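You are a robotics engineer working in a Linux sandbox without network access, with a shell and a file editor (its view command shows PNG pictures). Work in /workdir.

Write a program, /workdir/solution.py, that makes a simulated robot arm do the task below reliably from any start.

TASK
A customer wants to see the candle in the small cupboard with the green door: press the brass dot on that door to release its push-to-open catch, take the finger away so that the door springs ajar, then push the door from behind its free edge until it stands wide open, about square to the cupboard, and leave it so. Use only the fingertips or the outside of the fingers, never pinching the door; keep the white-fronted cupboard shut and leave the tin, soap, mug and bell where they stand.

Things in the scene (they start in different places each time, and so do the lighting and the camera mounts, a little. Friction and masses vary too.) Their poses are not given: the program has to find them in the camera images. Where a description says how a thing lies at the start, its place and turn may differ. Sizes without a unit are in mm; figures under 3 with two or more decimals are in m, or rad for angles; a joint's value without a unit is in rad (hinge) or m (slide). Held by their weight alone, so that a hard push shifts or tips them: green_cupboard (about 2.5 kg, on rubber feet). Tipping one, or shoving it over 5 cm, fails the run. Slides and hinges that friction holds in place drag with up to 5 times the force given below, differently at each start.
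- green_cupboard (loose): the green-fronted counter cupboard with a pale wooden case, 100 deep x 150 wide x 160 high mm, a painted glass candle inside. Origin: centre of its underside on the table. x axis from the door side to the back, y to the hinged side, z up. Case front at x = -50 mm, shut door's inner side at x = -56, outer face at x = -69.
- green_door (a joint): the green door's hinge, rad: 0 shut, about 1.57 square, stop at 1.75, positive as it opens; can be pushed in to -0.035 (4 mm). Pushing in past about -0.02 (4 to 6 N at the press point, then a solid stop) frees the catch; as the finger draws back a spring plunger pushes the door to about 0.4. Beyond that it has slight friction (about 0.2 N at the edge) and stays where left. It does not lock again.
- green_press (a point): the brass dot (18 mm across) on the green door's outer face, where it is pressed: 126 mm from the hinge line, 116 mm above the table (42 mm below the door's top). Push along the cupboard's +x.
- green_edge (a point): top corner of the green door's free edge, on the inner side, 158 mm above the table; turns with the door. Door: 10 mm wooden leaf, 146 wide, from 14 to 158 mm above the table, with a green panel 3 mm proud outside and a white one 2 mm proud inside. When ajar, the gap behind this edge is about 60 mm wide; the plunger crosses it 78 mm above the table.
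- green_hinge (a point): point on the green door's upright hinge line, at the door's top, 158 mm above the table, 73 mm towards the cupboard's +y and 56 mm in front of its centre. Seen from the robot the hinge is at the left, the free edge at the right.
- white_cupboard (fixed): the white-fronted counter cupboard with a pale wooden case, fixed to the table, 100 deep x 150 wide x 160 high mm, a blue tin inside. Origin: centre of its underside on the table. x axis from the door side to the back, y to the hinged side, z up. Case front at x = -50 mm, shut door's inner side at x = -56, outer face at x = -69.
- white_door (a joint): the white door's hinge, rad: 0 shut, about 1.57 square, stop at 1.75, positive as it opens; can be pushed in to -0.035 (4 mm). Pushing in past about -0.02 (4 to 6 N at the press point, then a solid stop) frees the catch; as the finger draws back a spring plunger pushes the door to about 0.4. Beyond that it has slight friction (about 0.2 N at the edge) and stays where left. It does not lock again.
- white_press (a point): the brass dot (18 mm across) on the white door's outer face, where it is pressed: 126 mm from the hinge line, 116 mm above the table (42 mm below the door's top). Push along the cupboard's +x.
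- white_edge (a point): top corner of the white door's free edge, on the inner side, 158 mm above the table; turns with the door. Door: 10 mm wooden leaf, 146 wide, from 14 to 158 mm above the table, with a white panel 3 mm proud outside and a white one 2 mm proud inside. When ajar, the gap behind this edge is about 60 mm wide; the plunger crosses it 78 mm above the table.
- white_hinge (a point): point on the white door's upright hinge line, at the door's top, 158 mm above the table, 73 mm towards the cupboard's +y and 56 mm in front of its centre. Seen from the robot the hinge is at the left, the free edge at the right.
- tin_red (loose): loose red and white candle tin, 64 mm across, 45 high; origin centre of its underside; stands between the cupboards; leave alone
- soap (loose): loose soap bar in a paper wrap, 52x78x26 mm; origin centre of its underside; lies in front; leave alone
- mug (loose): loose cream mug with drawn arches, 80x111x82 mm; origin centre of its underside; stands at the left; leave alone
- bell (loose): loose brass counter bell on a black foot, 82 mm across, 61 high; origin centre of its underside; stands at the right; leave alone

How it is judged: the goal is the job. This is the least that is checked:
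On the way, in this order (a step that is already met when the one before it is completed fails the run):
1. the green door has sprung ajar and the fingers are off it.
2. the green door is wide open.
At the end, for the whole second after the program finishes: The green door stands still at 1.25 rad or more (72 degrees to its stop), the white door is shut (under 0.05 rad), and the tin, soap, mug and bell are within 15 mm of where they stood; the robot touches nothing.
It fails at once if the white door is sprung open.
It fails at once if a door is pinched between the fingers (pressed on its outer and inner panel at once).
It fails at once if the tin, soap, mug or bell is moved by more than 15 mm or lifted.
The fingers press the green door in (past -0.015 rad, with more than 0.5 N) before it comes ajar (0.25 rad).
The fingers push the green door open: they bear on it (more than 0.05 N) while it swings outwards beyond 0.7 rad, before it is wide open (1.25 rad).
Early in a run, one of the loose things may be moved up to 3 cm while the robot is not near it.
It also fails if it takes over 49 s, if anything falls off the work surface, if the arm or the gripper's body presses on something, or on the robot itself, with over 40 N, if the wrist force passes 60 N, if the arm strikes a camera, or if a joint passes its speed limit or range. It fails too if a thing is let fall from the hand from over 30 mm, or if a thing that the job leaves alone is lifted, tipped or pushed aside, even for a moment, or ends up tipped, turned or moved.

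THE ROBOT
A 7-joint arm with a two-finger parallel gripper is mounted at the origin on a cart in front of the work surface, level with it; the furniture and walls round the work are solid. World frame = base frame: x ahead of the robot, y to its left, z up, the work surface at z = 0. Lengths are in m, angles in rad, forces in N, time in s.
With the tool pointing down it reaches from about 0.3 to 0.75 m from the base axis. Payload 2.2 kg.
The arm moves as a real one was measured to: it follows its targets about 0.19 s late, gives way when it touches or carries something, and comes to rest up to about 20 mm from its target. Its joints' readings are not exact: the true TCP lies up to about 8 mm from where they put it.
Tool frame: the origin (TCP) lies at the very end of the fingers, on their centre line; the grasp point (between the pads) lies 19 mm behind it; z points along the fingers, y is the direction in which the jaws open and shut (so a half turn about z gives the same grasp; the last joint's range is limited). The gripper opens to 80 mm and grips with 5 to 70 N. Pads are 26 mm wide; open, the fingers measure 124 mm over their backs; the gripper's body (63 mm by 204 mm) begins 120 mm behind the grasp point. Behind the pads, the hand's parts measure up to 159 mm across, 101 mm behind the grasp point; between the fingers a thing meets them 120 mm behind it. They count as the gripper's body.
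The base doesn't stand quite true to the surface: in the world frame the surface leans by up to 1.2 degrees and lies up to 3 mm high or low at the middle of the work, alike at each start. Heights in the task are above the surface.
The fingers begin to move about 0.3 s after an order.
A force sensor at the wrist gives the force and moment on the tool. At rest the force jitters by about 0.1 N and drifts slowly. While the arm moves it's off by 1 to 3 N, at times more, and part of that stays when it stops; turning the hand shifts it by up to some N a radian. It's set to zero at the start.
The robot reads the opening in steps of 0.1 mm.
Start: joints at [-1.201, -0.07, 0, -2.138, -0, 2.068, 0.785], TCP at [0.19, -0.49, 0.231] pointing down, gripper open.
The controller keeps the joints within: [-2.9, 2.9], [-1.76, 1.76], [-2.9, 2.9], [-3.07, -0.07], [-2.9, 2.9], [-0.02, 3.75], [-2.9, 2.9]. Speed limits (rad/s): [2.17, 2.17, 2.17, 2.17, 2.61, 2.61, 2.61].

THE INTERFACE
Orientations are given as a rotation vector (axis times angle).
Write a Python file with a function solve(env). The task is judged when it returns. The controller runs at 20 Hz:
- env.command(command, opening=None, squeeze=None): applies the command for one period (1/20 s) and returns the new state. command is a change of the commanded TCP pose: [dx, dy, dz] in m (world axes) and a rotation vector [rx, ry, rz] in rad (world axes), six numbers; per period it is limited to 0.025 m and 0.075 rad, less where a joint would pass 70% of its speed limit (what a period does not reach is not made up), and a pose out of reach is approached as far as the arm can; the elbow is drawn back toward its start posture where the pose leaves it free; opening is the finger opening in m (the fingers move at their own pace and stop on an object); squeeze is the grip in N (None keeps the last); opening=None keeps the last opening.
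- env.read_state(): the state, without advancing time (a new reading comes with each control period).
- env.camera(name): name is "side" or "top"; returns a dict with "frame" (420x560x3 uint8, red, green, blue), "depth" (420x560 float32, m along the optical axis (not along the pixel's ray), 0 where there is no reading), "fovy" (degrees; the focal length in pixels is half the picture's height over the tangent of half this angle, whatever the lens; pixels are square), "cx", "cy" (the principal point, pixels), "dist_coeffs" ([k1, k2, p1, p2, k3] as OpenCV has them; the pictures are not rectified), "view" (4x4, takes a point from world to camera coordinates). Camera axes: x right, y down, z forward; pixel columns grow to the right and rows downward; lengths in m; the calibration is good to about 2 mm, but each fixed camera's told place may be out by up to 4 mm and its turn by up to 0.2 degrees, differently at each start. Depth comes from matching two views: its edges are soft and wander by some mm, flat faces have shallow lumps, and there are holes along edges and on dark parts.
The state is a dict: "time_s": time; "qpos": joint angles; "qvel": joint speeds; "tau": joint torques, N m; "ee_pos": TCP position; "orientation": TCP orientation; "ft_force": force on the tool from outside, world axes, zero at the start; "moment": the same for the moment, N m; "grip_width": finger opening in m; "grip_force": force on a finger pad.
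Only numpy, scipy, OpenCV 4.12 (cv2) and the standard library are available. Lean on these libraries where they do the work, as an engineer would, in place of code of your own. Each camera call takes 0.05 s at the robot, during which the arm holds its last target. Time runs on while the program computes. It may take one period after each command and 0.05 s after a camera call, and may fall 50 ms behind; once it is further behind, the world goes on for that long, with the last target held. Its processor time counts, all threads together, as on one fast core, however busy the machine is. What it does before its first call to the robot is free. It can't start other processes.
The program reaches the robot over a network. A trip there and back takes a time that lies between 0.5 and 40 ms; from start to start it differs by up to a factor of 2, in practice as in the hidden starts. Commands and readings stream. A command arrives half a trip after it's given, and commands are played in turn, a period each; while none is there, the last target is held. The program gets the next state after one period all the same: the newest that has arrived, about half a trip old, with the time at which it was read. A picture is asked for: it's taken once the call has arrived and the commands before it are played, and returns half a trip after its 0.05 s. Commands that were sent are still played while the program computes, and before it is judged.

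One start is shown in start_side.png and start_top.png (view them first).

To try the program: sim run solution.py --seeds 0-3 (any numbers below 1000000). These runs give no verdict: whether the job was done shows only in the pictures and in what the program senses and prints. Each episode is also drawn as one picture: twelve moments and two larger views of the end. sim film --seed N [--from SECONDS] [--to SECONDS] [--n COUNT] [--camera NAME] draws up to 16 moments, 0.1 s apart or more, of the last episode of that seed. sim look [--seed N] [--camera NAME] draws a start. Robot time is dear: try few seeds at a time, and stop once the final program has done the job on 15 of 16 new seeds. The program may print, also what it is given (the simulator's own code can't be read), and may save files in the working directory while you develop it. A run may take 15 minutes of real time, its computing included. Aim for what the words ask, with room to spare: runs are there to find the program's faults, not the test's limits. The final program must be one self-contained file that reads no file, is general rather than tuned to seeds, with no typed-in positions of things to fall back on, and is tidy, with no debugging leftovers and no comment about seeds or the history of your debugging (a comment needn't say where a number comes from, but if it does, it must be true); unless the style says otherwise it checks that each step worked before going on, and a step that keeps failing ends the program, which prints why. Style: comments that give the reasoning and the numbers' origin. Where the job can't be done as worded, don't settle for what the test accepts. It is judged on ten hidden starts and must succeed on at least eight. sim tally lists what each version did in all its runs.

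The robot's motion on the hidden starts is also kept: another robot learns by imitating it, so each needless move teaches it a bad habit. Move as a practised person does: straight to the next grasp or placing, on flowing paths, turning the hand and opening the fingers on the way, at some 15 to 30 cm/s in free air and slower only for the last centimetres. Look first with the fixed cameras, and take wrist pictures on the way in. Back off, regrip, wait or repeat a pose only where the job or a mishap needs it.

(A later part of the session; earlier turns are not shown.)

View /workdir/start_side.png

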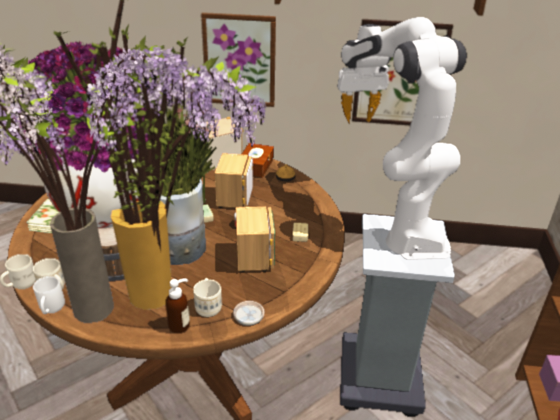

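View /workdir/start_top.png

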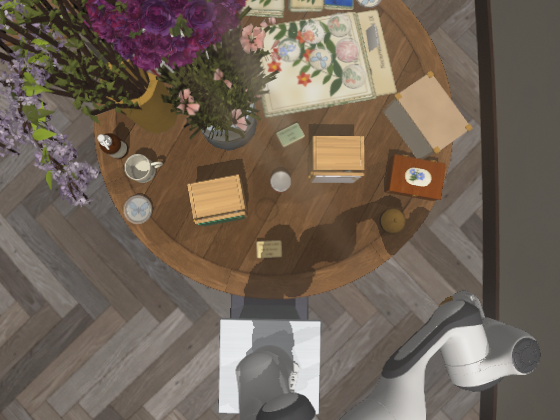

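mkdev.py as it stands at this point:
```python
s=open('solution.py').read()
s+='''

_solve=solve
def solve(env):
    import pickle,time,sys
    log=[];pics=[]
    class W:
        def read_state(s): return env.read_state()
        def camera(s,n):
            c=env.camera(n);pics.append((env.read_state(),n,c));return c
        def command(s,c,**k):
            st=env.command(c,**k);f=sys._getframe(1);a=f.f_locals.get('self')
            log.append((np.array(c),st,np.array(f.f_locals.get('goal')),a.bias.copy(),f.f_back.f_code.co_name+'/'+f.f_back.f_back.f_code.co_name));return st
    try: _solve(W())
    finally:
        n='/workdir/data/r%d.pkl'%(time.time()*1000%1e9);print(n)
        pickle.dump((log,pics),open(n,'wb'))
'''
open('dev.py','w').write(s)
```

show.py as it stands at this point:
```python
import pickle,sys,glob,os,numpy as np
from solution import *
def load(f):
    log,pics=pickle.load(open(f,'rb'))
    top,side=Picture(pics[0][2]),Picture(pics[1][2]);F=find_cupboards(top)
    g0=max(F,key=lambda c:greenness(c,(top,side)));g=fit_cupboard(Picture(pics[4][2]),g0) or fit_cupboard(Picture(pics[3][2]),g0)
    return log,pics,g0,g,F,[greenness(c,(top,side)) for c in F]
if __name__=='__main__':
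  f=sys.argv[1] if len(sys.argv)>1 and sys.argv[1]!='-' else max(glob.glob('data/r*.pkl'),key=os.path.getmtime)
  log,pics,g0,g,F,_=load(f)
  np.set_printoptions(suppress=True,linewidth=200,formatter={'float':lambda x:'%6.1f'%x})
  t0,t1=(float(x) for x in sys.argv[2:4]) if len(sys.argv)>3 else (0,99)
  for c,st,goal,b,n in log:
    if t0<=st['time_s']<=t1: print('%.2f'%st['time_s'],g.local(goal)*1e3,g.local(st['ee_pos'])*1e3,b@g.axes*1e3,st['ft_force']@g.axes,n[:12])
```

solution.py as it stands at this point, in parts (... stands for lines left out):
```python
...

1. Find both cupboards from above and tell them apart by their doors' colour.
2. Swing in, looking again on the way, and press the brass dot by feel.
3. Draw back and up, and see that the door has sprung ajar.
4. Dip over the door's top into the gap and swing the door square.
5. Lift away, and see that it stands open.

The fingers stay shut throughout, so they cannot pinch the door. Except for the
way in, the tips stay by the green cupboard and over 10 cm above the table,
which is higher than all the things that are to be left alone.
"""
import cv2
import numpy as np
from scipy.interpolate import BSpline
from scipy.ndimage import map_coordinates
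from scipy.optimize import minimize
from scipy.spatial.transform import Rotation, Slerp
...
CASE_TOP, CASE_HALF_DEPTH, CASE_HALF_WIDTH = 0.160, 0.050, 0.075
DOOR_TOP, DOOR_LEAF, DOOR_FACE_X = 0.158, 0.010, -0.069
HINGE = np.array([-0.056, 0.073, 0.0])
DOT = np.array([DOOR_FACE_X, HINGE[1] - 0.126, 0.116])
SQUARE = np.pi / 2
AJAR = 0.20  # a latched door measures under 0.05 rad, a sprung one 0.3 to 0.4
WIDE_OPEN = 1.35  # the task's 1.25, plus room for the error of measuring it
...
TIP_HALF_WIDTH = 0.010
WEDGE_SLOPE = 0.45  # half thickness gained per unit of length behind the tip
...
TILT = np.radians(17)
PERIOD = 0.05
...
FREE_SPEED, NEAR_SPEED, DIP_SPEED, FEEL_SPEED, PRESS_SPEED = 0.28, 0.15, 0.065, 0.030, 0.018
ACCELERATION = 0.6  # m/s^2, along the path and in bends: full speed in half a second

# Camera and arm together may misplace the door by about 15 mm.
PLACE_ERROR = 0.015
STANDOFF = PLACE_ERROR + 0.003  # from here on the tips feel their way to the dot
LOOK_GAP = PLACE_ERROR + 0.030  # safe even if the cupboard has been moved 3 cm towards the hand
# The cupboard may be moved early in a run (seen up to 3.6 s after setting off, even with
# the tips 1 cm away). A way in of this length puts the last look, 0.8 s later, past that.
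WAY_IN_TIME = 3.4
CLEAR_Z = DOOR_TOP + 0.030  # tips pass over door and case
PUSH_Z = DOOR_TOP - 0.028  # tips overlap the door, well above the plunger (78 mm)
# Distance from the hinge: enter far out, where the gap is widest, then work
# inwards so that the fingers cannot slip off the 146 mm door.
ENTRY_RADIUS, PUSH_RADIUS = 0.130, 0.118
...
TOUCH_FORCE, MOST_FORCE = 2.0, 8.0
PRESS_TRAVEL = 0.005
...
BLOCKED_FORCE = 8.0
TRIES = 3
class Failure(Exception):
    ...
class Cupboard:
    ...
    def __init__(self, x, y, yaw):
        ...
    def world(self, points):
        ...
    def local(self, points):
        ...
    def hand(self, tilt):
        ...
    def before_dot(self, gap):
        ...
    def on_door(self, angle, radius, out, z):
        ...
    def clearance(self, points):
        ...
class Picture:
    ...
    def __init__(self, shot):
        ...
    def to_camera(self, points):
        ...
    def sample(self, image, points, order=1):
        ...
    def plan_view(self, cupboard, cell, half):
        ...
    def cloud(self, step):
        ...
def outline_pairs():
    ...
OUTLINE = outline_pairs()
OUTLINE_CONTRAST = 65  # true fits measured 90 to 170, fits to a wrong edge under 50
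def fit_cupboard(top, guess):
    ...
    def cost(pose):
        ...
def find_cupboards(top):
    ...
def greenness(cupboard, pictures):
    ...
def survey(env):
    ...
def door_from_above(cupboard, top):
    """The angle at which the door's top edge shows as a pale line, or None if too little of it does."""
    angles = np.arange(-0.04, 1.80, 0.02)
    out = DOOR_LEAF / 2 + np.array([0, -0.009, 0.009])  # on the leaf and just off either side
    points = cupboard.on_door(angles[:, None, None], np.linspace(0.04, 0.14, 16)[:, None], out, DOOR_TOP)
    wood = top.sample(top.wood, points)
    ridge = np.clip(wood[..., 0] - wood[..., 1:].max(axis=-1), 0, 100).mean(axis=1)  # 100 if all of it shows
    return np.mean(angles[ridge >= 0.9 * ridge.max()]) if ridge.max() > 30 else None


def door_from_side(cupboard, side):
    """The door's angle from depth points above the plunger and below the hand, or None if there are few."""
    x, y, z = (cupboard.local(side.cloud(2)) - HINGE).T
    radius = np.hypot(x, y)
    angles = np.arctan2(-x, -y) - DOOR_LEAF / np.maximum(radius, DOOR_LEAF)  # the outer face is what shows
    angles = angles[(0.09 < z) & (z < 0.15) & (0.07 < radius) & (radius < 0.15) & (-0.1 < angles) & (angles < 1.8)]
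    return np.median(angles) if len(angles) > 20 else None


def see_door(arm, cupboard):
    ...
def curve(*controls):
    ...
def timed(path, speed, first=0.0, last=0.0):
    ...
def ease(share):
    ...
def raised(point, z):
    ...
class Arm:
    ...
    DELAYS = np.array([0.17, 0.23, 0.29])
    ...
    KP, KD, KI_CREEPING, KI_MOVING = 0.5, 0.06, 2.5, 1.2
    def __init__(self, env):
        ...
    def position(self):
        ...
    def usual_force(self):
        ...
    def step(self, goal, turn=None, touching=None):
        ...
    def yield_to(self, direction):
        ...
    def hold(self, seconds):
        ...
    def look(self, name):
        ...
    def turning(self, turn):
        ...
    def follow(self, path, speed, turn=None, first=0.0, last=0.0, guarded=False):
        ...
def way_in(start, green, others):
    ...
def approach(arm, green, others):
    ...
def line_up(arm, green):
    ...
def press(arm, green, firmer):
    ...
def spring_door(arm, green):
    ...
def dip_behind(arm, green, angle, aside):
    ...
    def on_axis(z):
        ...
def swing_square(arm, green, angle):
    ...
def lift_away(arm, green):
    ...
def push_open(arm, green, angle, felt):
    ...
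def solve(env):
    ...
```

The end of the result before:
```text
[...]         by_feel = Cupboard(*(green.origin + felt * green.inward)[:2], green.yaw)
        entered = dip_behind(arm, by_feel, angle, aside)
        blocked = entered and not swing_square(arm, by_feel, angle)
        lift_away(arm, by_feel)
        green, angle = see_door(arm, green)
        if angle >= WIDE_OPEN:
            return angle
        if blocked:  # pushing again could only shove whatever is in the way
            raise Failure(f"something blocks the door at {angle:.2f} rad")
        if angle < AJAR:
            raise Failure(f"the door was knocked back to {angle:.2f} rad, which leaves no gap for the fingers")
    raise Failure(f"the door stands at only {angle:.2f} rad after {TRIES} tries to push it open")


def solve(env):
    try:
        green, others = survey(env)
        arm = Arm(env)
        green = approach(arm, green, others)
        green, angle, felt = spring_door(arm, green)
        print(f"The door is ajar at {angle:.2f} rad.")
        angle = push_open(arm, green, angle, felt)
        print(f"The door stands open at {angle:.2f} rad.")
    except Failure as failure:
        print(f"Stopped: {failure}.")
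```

```bash
cd /workdir; python3 - <<'E'
s=open('solution.py').read()
a=s.index("The fingers stay shut throughout");b=s.index('"""\nimport')
s=s[:a]+'''The fingers shut on the way in and stay shut, so they cannot pinch the door. Their
tips stay over 10 cm above the table, higher than the tin, soap, mug and bell.
'''+s[b:]
s=s.replace("A way in of this length puts the last look, 0.8 s later, past that.","If the way in takes this long, the last look, 0.8 s later, is past that.")
open('solution.py','w').write(s)
E
sim run solution.py --seeds 200-207
```

```text
seed 200: ran (12.15 s)
  peaks (forces smoothed over 0.04 s; joint_speed as a share of its limit): {'wrist_N': 9.46, 'joint_speed': 0.3}
  printed:
    The door is ajar at 0.30 rad.
    The door stands open at 1.50 rad.
seed 201: ran (12.9 s)
  peaks (forces smoothed over 0.04 s; joint_speed as a share of its limit): {'wrist_N': 7.88, 'joint_speed': 0.31}
  printed:
    The door is ajar at 0.31 rad.
    Stopped: the door was knocked back to 0.00 rad, which leaves no gap for the fingers.
seed 202: ran (11.77 s)
  peaks (forces smoothed over 0.04 s; joint_speed as a share of its limit): {'wrist_N': 9.05, 'joint_speed': 0.24}
  printed:
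    The door is ajar at 0.27 rad.
    The door stands open at 1.58 rad.
seed 203: ran (12.18 s)
  peaks (forces smoothed over 0.04 s; joint_speed as a share of its limit): {'wrist_N': 9.29, 'joint_speed': 0.3}
  printed:
    The door is ajar at 0.34 rad.
    The door stands open at 1.55 rad.
seed 204: ran (11.97 s)
  peaks (forces smoothed over 0.04 s; joint_speed as a share of its limit): {'wrist_N': 9.98, 'joint_speed': 0.32}
  printed:
    The door is ajar at 0.31 rad.
    The door stands open at 1.50 rad.
seed 205: ran (12.18 s)
  peaks (forces smoothed over 0.04 s; joint_speed as a share of its limit): {'wrist_N': 9.65, 'joint_speed': 0.32}
  printed:
    The door is ajar at 0.38 rad.
    The door stands open at 1.57 rad.
seed 206: ran (12.15 s)
  peaks (forces smoothed over 0.04 s; joint_speed as a share of its limit): {'wrist_N': 8.98, 'joint_speed': 0.28}
  printed:
    The door is ajar at 0.32 rad.
    Stopped: the door was knocked back to 0.02 rad, which leaves no gap for the fingers.
seed 207: ran (12.4 s)
  peaks (forces smoothed over 0.04 s; joint_speed as a share of its limit): {'wrist_N': 7.45, 'joint_speed': 0.26}
  printed:
    The door is ajar at 0.35 rad.
    The door stands open at 1.50 rad.
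seed 200 drawn, picture: /workdir/pics/film_58_200.png
seed 201 drawn, picture: /workdir/pics/film_58_201.png
seed 202 drawn, picture: /workdir/pics/film_58_202.png
seed 203 drawn, picture: /workdir/pics/film_58_203.png
seed 204 drawn, picture: /workdir/pics/film_58_204.png
seed 205 drawn, picture: /workdir/pics/film_58_205.png
seed 206 drawn, picture: /workdir/pics/film_58_206.png
seed 207 drawn, picture: /workdir/pics/film_58_207.png
8 run
```

View /workdir/pics/film_58_201.png

View /workdir/pics/film_58_206.png

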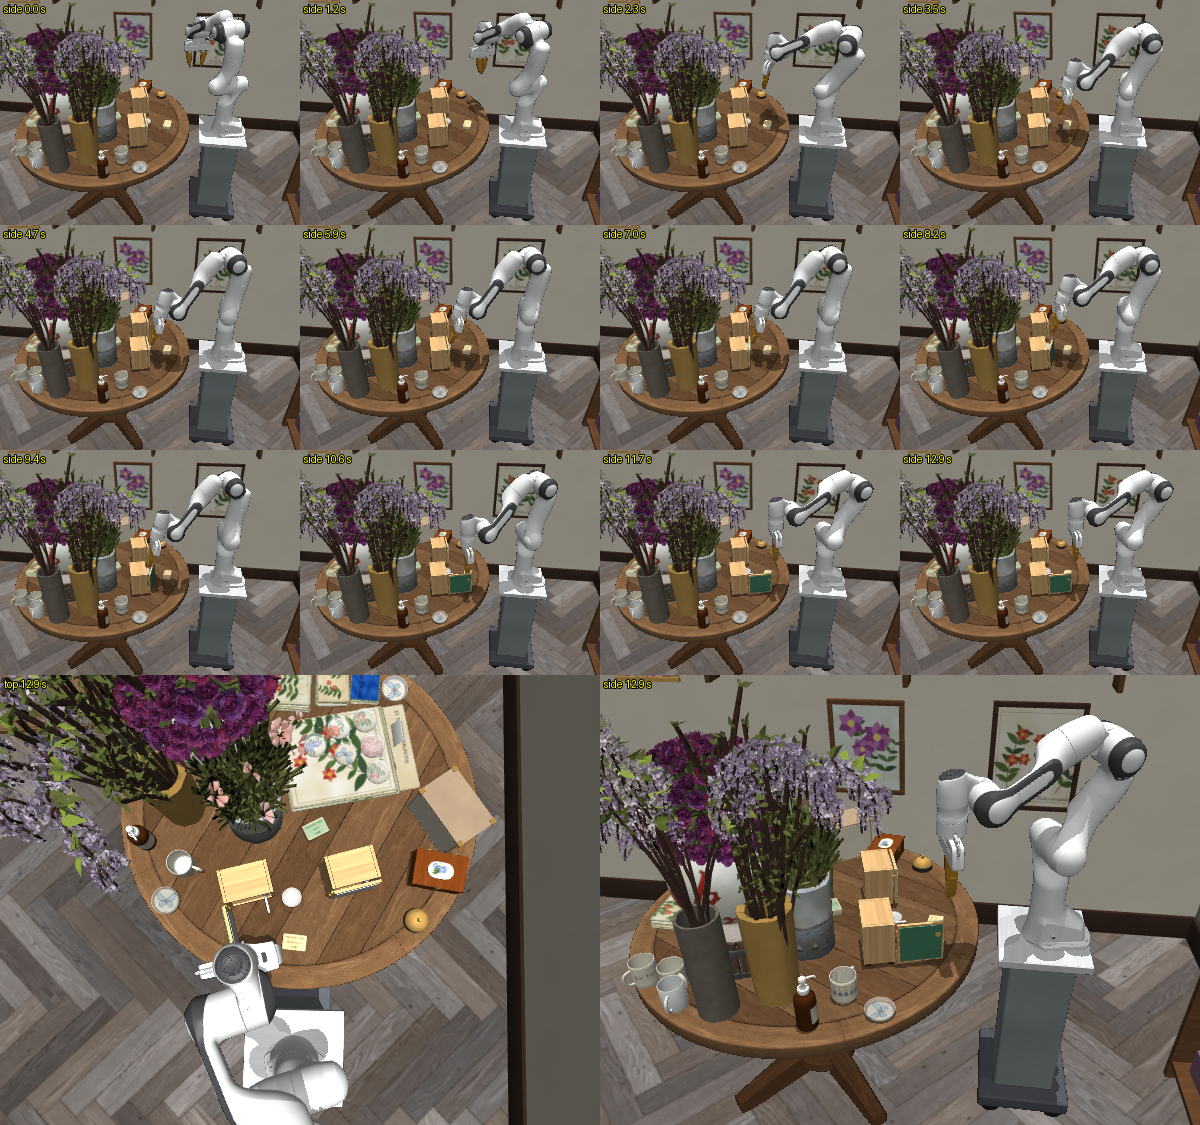

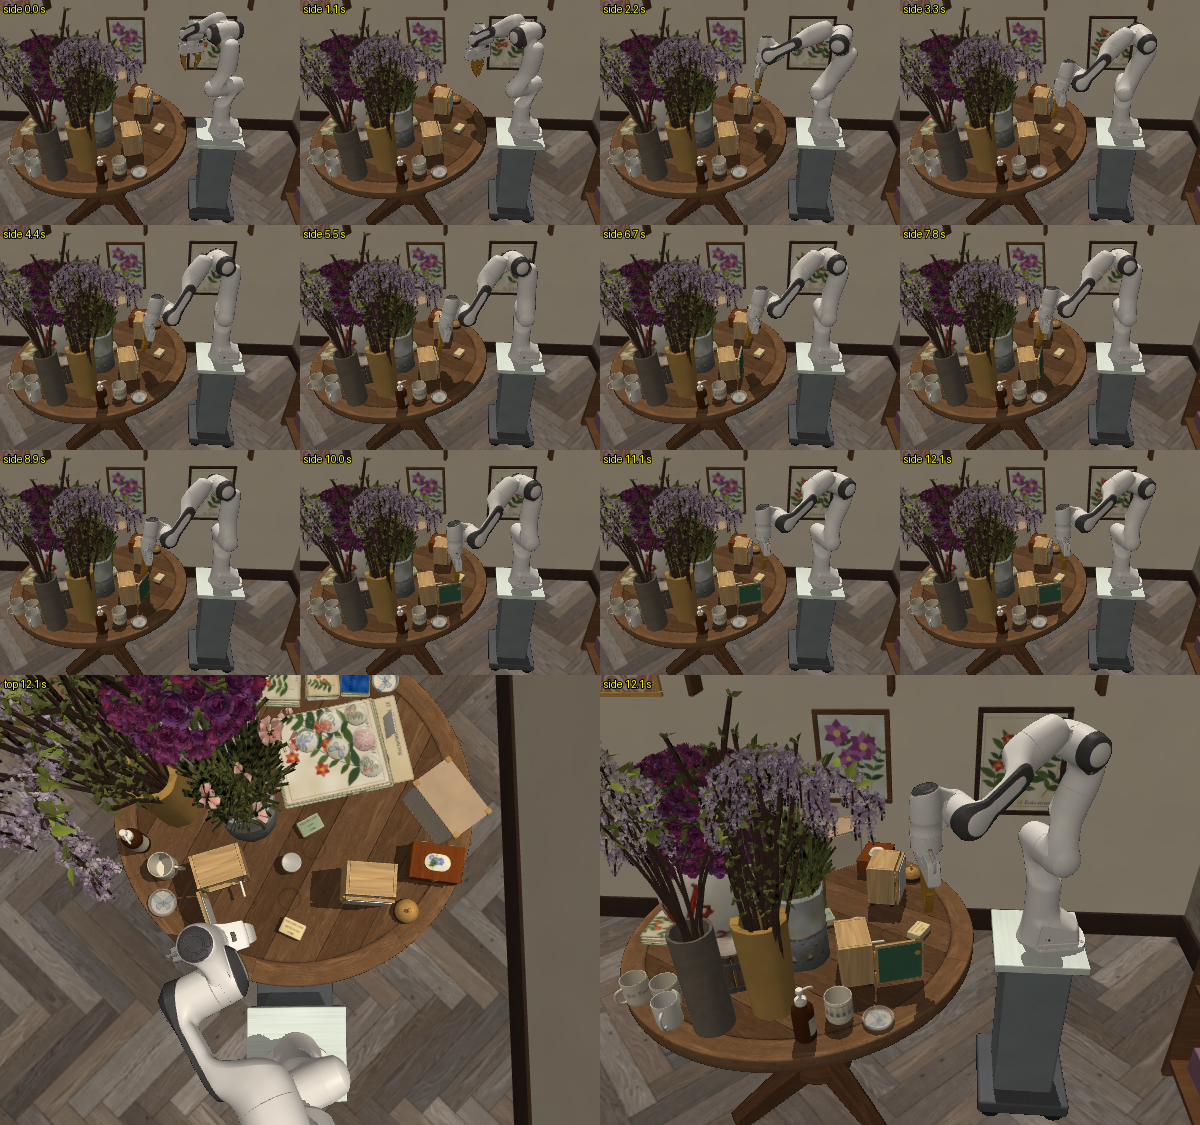

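```bash
cd /workdir; python3 mkdev.py; sim run dev.py --seeds 201 | grep -v peaks; sim run dev.py --seeds 206 | grep -v peaks; cat > rid.py <<'E'
from show import *
angles=np.arange(-.04,1.8,.02);out=DOOR_LEAF/2+np.array([0,-.009,.009])
for f in sorted(glob.glob('data/r*.pkl'),key=os.path.getmtime)[3:]:
    log,pics=pickle.load(open(f,'rb'));top,side=Picture(pics[0][2]),Picture(pics[1][2]);g=max(find_cupboards(top),key=lambda c:greenness(c,(top,side)));o=[]
    for st,n,c in pics[2:]:
        if n!='top':continue
        p=Picture(c);g=fit_cupboard(p,g) or g
        P=g.on_door(angles[:,None,None],np.linspace(.04,.14,16)[:,None],out,DOOR_TOP);w=p.sample(p.wood,P)
        r=np.clip(w[...,0]-w[...,1:].max(-1),0,100);d=p.sample(p.depth,P[:,:,0],0);dz=d-p.to_camera(P[:,:,0])[...,2]
        ok=(d==0)|((dz>-.03)&(dz<.09));r2=(r*ok).mean(1);r=r.mean(1);m=angles>.15;k=np.argmax(r*m)
        o.append('[%d/%d %d/%d@%.2f]'%(r[~m].max(),r2[~m].max(),r[m].max(),r2[m].max(),angles[np.argmax(r2*m)]))
    print(f[6:15],*o[-5:])
E
python3 rid.py; python3 summ.py 2
```

```text
seed 201: ran (12.9 s)
  printed:
    The door is ajar at 0.31 rad.
    Stopped: the door was knocked back to 0.00 rad, which leaves no gap for the fingers.
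    /workdir/data/r216712148.pkl
seed 201 drawn, picture: /workdir/pics/film_59_201.png
1 run
seed 206: ran (12.15 s)
  printed:
    The door is ajar at 0.32 rad.
    Stopped: the door was knocked back to 0.02 rad, which leaves no gap for the fingers.
    /workdir/data/r216726630.pkl
seed 206 drawn, picture: /workdir/pics/film_60_206.png
1 run
215648581 [96/96 1/0@0.22] [36/1 99/99@0.34] [37/2 57/56@1.52]
215649168 [100/100 4/1@1.38] [8/0 100/100@0.40] [1/0 67/67@1.54]
215650468 [100/100 4/0@0.40] [2/0 100/100@0.36] [2/0 29/29@1.62] [2/0 58/58@1.64]
215651452 [100/100 4/1@0.32] [1/0 100/100@0.36] [2/2 66/65@1.60]
215876098 [100/100 4/0@0.40] [100/100 3/0@0.52] [2/0 100/100@0.36] [2/0 72/72@1.64]
215877354 [100/100 4/1@1.38] [100/100 6/4@0.88] [8/0 100/100@0.40] [1/0 81/75@1.54]
215898198 [100/100 5/0@0.54] [100/100 9/2@1.42] [37/3 84/84@0.32] [54/0 79/79@1.58]
215900357 [82/82 5/0@1.66] [82/82 5/1@1.22] [4/0 99/99@0.30] [4/0 69/69@1.52]
216064830 [100/100 3/0@-0.04] [100/100 8/3@0.64] [41/0 88/88@0.32] [50/0 78/78@1.60]
216064976 [81/81 5/0@1.66] [82/82 5/1@0.80] [4/0 99/99@0.30] [4/0 68/68@1.52]
216070363 [100/100 5/0@1.20] [100/100 9/7@0.60] [20/1 98/98@0.34] [29/2 68/68@1.62]
216071645 [90/90 2/0@0.68] [90/90 6/5@0.84] [38/0 100/100@0.34] [40/5 72/68@1.52]
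216345864 [100/100 8/3@0.64] [100/100 14/14@0.20] [100/100 12/8@0.30] [44/1 89/89@0.32] [53/0 77/77@1.60]
216371934 [99/99 7/2@0.60] [98/98 3/2@0.92] [98/98 6/3@0.62] [4/0 100/100@0.28] [1/0 64/64@1.52]
216375667 [100/100 8/1@0.60] [100/100 8/4@0.66] [100/100 5/2@1.54] [3/3 100/100@0.30] [4/0 93/93@1.48]
216380702 [100/100 1/0@1.28] [100/100 2/1@0.76] [100/100 5/5@0.16] [1/0 97/97@0.38] [1/0 93/93@1.60]
216567145 [96/96 7/5@0.58] [35/1 99/99@0.34] [35/4 98/98@0.34] [37/2 54/53@0.98] [37/11 75/75@1.52]
216712148 [97/97 2/2@0.80] [97/97 17/17@0.28] [97/97 10/10@0.24] [65/6 99/99@0.32] [70/1 62/62@1.56]
216726630 [88/88 1/0@1.20] [87/87 2/1@1.32] [87/87 3/2@1.22] [54/3 72/72@0.32] [69/0 34/31@1.48]
data/r216712148.pkl pose [541. 164.  15.] moved 22 green [0.1899999976158142, 0.0] T 11.5 q4min -2.84 q7 0.88 white clr 120
   touch err [ 1.9 -0.5  0.9] deepest [ 5.8 -0.9 -2.6] F 7.6 sway [1.6 4.1] feel 1.0s press 0.5s presses 1
   top[c121 d21.6/-0.000 a0.01] top[c121 d21.6/-0.001 a0.01] top[c121 d0.1/-0.001 a0.01] top[c121 d0.0/0.000 a0.01] top[c111 d0.9/0.010 a0.31] top[c109 d0.9/0.009 a0.00]
   dip at [-72.2 -59.2 157.9] err [-3.9  0.8  1.7] dF dip [1.3 1.  1.2] swing [2.5 2.2 1.9] z [126.8 131.7]
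data/r216726630.pkl pose [585. 228.  17.] moved 20 green [-0.0, 0.14000000059604645] T 10.8 q4min -2.75 q7 0.99 white clr 86
   touch err [ 5.   0.  -0.5] deepest [ 5.2 -0.7 -0.8] F 8.5 sway [2.3 0.9] feel 1.0s press 0.5s presses 1
   top[c105 d0.0/0.001 a0.01] top[c105 d0.1/0.001 a0.01] top[c105 d0.0/0.001 a0.01] top[c100 d0.4/-0.001 a0.32] top[c98 d0.9/-0.009 a0.02]
   dip at [-69.8 -57.8 155.7] err [-3.7  1.1 -1.3] dF dip [1.9 1.1 1.7] swing [2.6 2.3 1.9] z [126.4 131.8]
```

```bash
cd /workdir; python3 - <<'E'
s=open('solution.py').read()
a=s.index("    ridge = np.clip(wood");b=s.index("def door_from_side")
s=s[:a]+'''    contrast = np.clip(wood[..., 0] - wood[..., 1:].max(axis=-1), 0, 100)
    # The edge of the case's floor makes such a line too, as may the hand, but at another
    # depth. The thin door's own depth is blurred towards the table's, or missing.
    leaf = points[:, :, 0]
    depth = top.sample(top.depth, leaf, 0)
    beyond = depth - top.to_camera(leaf)[..., 2]
    at_door_height = (depth == 0) | ((-0.03 < beyond) & (beyond < 0.09))
    ridge = np.mean(contrast * at_door_height, axis=1)  # 100 if all of it shows; stray lines measured under 20
    return np.mean(angles[ridge >= 0.9 * ridge.max()]) if ridge.max() > 25 else None


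'''+s[b:]
open('solution.py','w').write(s)
E
python3 summ.py 2 | grep top; sim run solution.py --seeds 300-307 | grep -v drawn
```

```text
   top[c121 d21.6/-0.000 a0.01] top[c121 d21.6/-0.001 a0.01] top[c121 d0.1/-0.001 a0.01] top[c121 d0.0/0.000 a0.01] top[c111 d0.9/0.010 a0.31] top[c109 d0.9/0.009 a1.57]
   top[c105 d0.0/0.001 a0.01] top[c105 d0.1/0.001 a0.01] top[c105 d0.0/0.001 a0.01] top[c100 d0.4/-0.001 a0.32] top[c98 d0.9/-0.009 a1.48]
seed 300: ran (11.78 s)
  peaks (forces smoothed over 0.04 s; joint_speed as a share of its limit): {'wrist_N': 10.14, 'joint_speed': 0.34}
  printed:
    The door is ajar at 0.34 rad.
    The door stands open at 1.57 rad.
seed 301: ran (11.66 s)
  peaks (forces smoothed over 0.04 s; joint_speed as a share of its limit): {'wrist_N': 7.53, 'joint_speed': 0.22}
  printed:
    The door is ajar at 0.38 rad.
    The door stands open at 1.56 rad.
seed 302: ran (11.67 s)
  peaks (forces smoothed over 0.04 s; joint_speed as a share of its limit): {'wrist_N': 8.69, 'joint_speed': 0.23}
  printed:
    The door is ajar at 0.33 rad.
    The door stands open at 1.59 rad.
seed 303: ran (11.97 s)
  peaks (forces smoothed over 0.04 s; joint_speed as a share of its limit): {'wrist_N': 8.98, 'joint_speed': 0.31}
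  printed:
    The door is ajar at 0.32 rad.
    The door stands open at 1.53 rad.
seed 304: ran (12.07 s)
  peaks (forces smoothed over 0.04 s; joint_speed as a share of its limit): {'wrist_N': 9.7, 'joint_speed': 0.27}
  printed:
    The door is ajar at 0.37 rad.
    The door stands open at 1.63 rad.
seed 305: ran (12.0 s)
  peaks (forces smoothed over 0.04 s; joint_speed as a share of its limit): {'wrist_N': 8.66, 'joint_speed': 0.26}
  printed:
    The door is ajar at 0.28 rad.
    The door stands open at 1.62 rad.
seed 306: ran (11.42 s)
  peaks (forces smoothed over 0.04 s; joint_speed as a share of its limit): {'wrist_N': 8.55, 'joint_speed': 0.24}
  printed:
    The door is ajar at 0.32 rad.
    The door stands open at 1.61 rad.
seed 307: ran (11.82 s)
  peaks (forces smoothed over 0.04 s; joint_speed as a share of its limit): {'wrist_N': 10.2, 'joint_speed': 0.33}
  printed:
    The door is ajar at 0.39 rad.
    The door stands open at 1.59 rad.
8 run
```

```bash
cd /workdir; sim run solution.py --seeds 308-315 | grep -v drawn; sim tally | tail -4; python3 - <<'E'
import cv2,glob,numpy as np
T=[cv2.imread(glob.glob(f'pics/film_*_{s}.png')[0])[760:1030,110:500] for s in range(300,316)]
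cv2.imwrite('pics/end.png',cv2.resize(np.vstack([np.hstack(T[i:i+4]) for i in range(0,16,4)]),None,fx=1.25,fy=1.25,interpolation=cv2.INTER_CUBIC))
E
```

View /workdir/pics/end.png

```text
seed 308: ran (11.96 s)
  peaks (forces smoothed over 0.04 s; joint_speed as a share of its limit): {'wrist_N': 10.79, 'joint_speed': 0.31}
  printed:
    The door is ajar at 0.28 rad.
    The door stands open at 1.58 rad.
seed 309: ran (11.85 s)
  peaks (forces smoothed over 0.04 s; joint_speed as a share of its limit): {'wrist_N': 8.48, 'joint_speed': 0.29}
  printed:
    The door is ajar at 0.36 rad.
    The door stands open at 1.51 rad.
seed 310: ran (12.39 s)
  peaks (forces smoothed over 0.04 s; joint_speed as a share of its limit): {'wrist_N': 9.23, 'joint_speed': 0.27}
  printed:
    The door is ajar at 0.34 rad.
    The door stands open at 1.55 rad.
seed 311: ran (11.79 s)
  peaks (forces smoothed over 0.04 s; joint_speed as a share of its limit): {'wrist_N': 9.59, 'joint_speed': 0.32}
  printed:
    The door is ajar at 0.38 rad.
    The door stands open at 1.54 rad.
seed 312: ran (12.54 s)
  peaks (forces smoothed over 0.04 s; joint_speed as a share of its limit): {'wrist_N': 7.18, 'joint_speed': 0.31}
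  printed:
    The door is ajar at 0.40 rad.
    The door stands open at 1.48 rad.
seed 313: ran (12.43 s)
  peaks (forces smoothed over 0.04 s; joint_speed as a share of its limit): {'wrist_N': 9.99, 'joint_speed': 0.31}
  printed:
    The door is ajar at 0.36 rad.
    The door stands open at 1.58 rad.
seed 314: ran (12.37 s)
  peaks (forces smoothed over 0.04 s; joint_speed as a share of its limit): {'wrist_N': 8.34, 'joint_speed': 0.26}
  printed:
    The door is ajar at 0.38 rad.
    The door stands open at 1.53 rad.
seed 315: ran (12.64 s)
  peaks (forces smoothed over 0.04 s; joint_speed as a share of its limit): {'wrist_N': 8.6, 'joint_speed': 0.28}
  printed:
    The door is ajar at 0.31 rad.
    The door stands open at 1.49 rad.
8 run
version 10, fault.py: 1 runs, on seeds 3; peak wrist force 11 N, highest fall 0 mm, largest shift of a thing to be left alone 0 mm
version 11, solution.py: 8 runs, on seeds 200-207; peak wrist force 10 N, highest fall 0 mm, largest shift of a thing to be left alone 0 mm
version 12, dev.py: 2 runs, on seeds 201,206; peak wrist force 9 N, highest fall 0 mm, largest shift of a thing to be left alone 0 mm
version 13, solution.py as it stands: 16 runs, on seeds 300-315; peak wrist force 11 N, highest fall 0 mm, largest shift of a thing to be left alone 0 mm
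```

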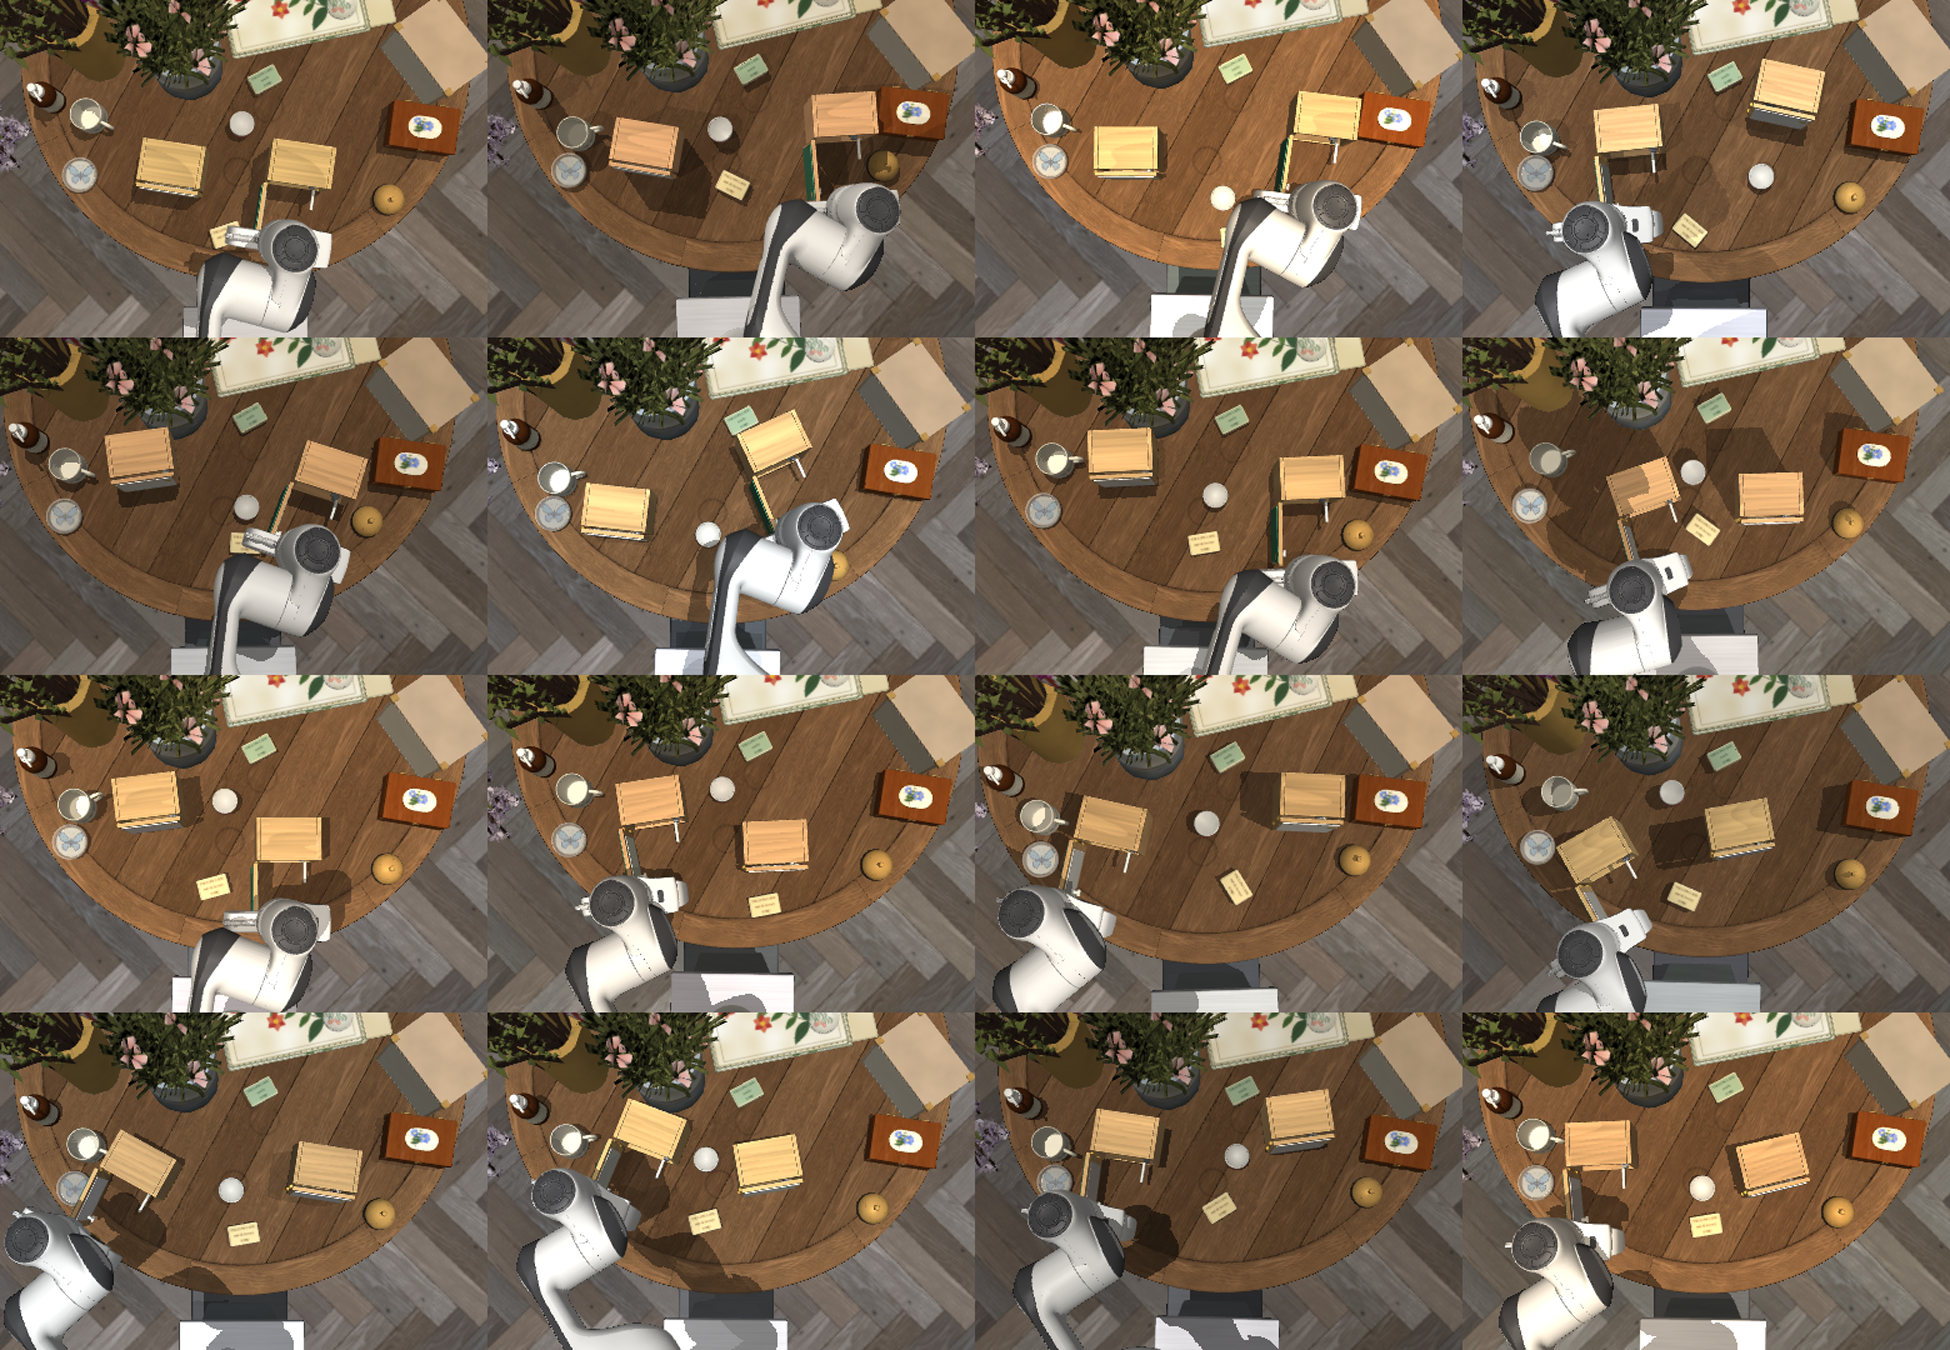

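```bash
cd /workdir; mkdir -p dev; for f in *.py P.npy data; do [ $f = solution.py ] || mv $f dev/; done; rm -rf __pycache__; ls; sim tally | tail -1
```

```text
dev
pics
solution.py
start_side.png
start_top.png
version 13, solution.py as it stands: 16 runs, on seeds 300-315; peak wrist force 11 N, highest fall 0 mm, largest shift of a thing to be left alone 0 mm
```

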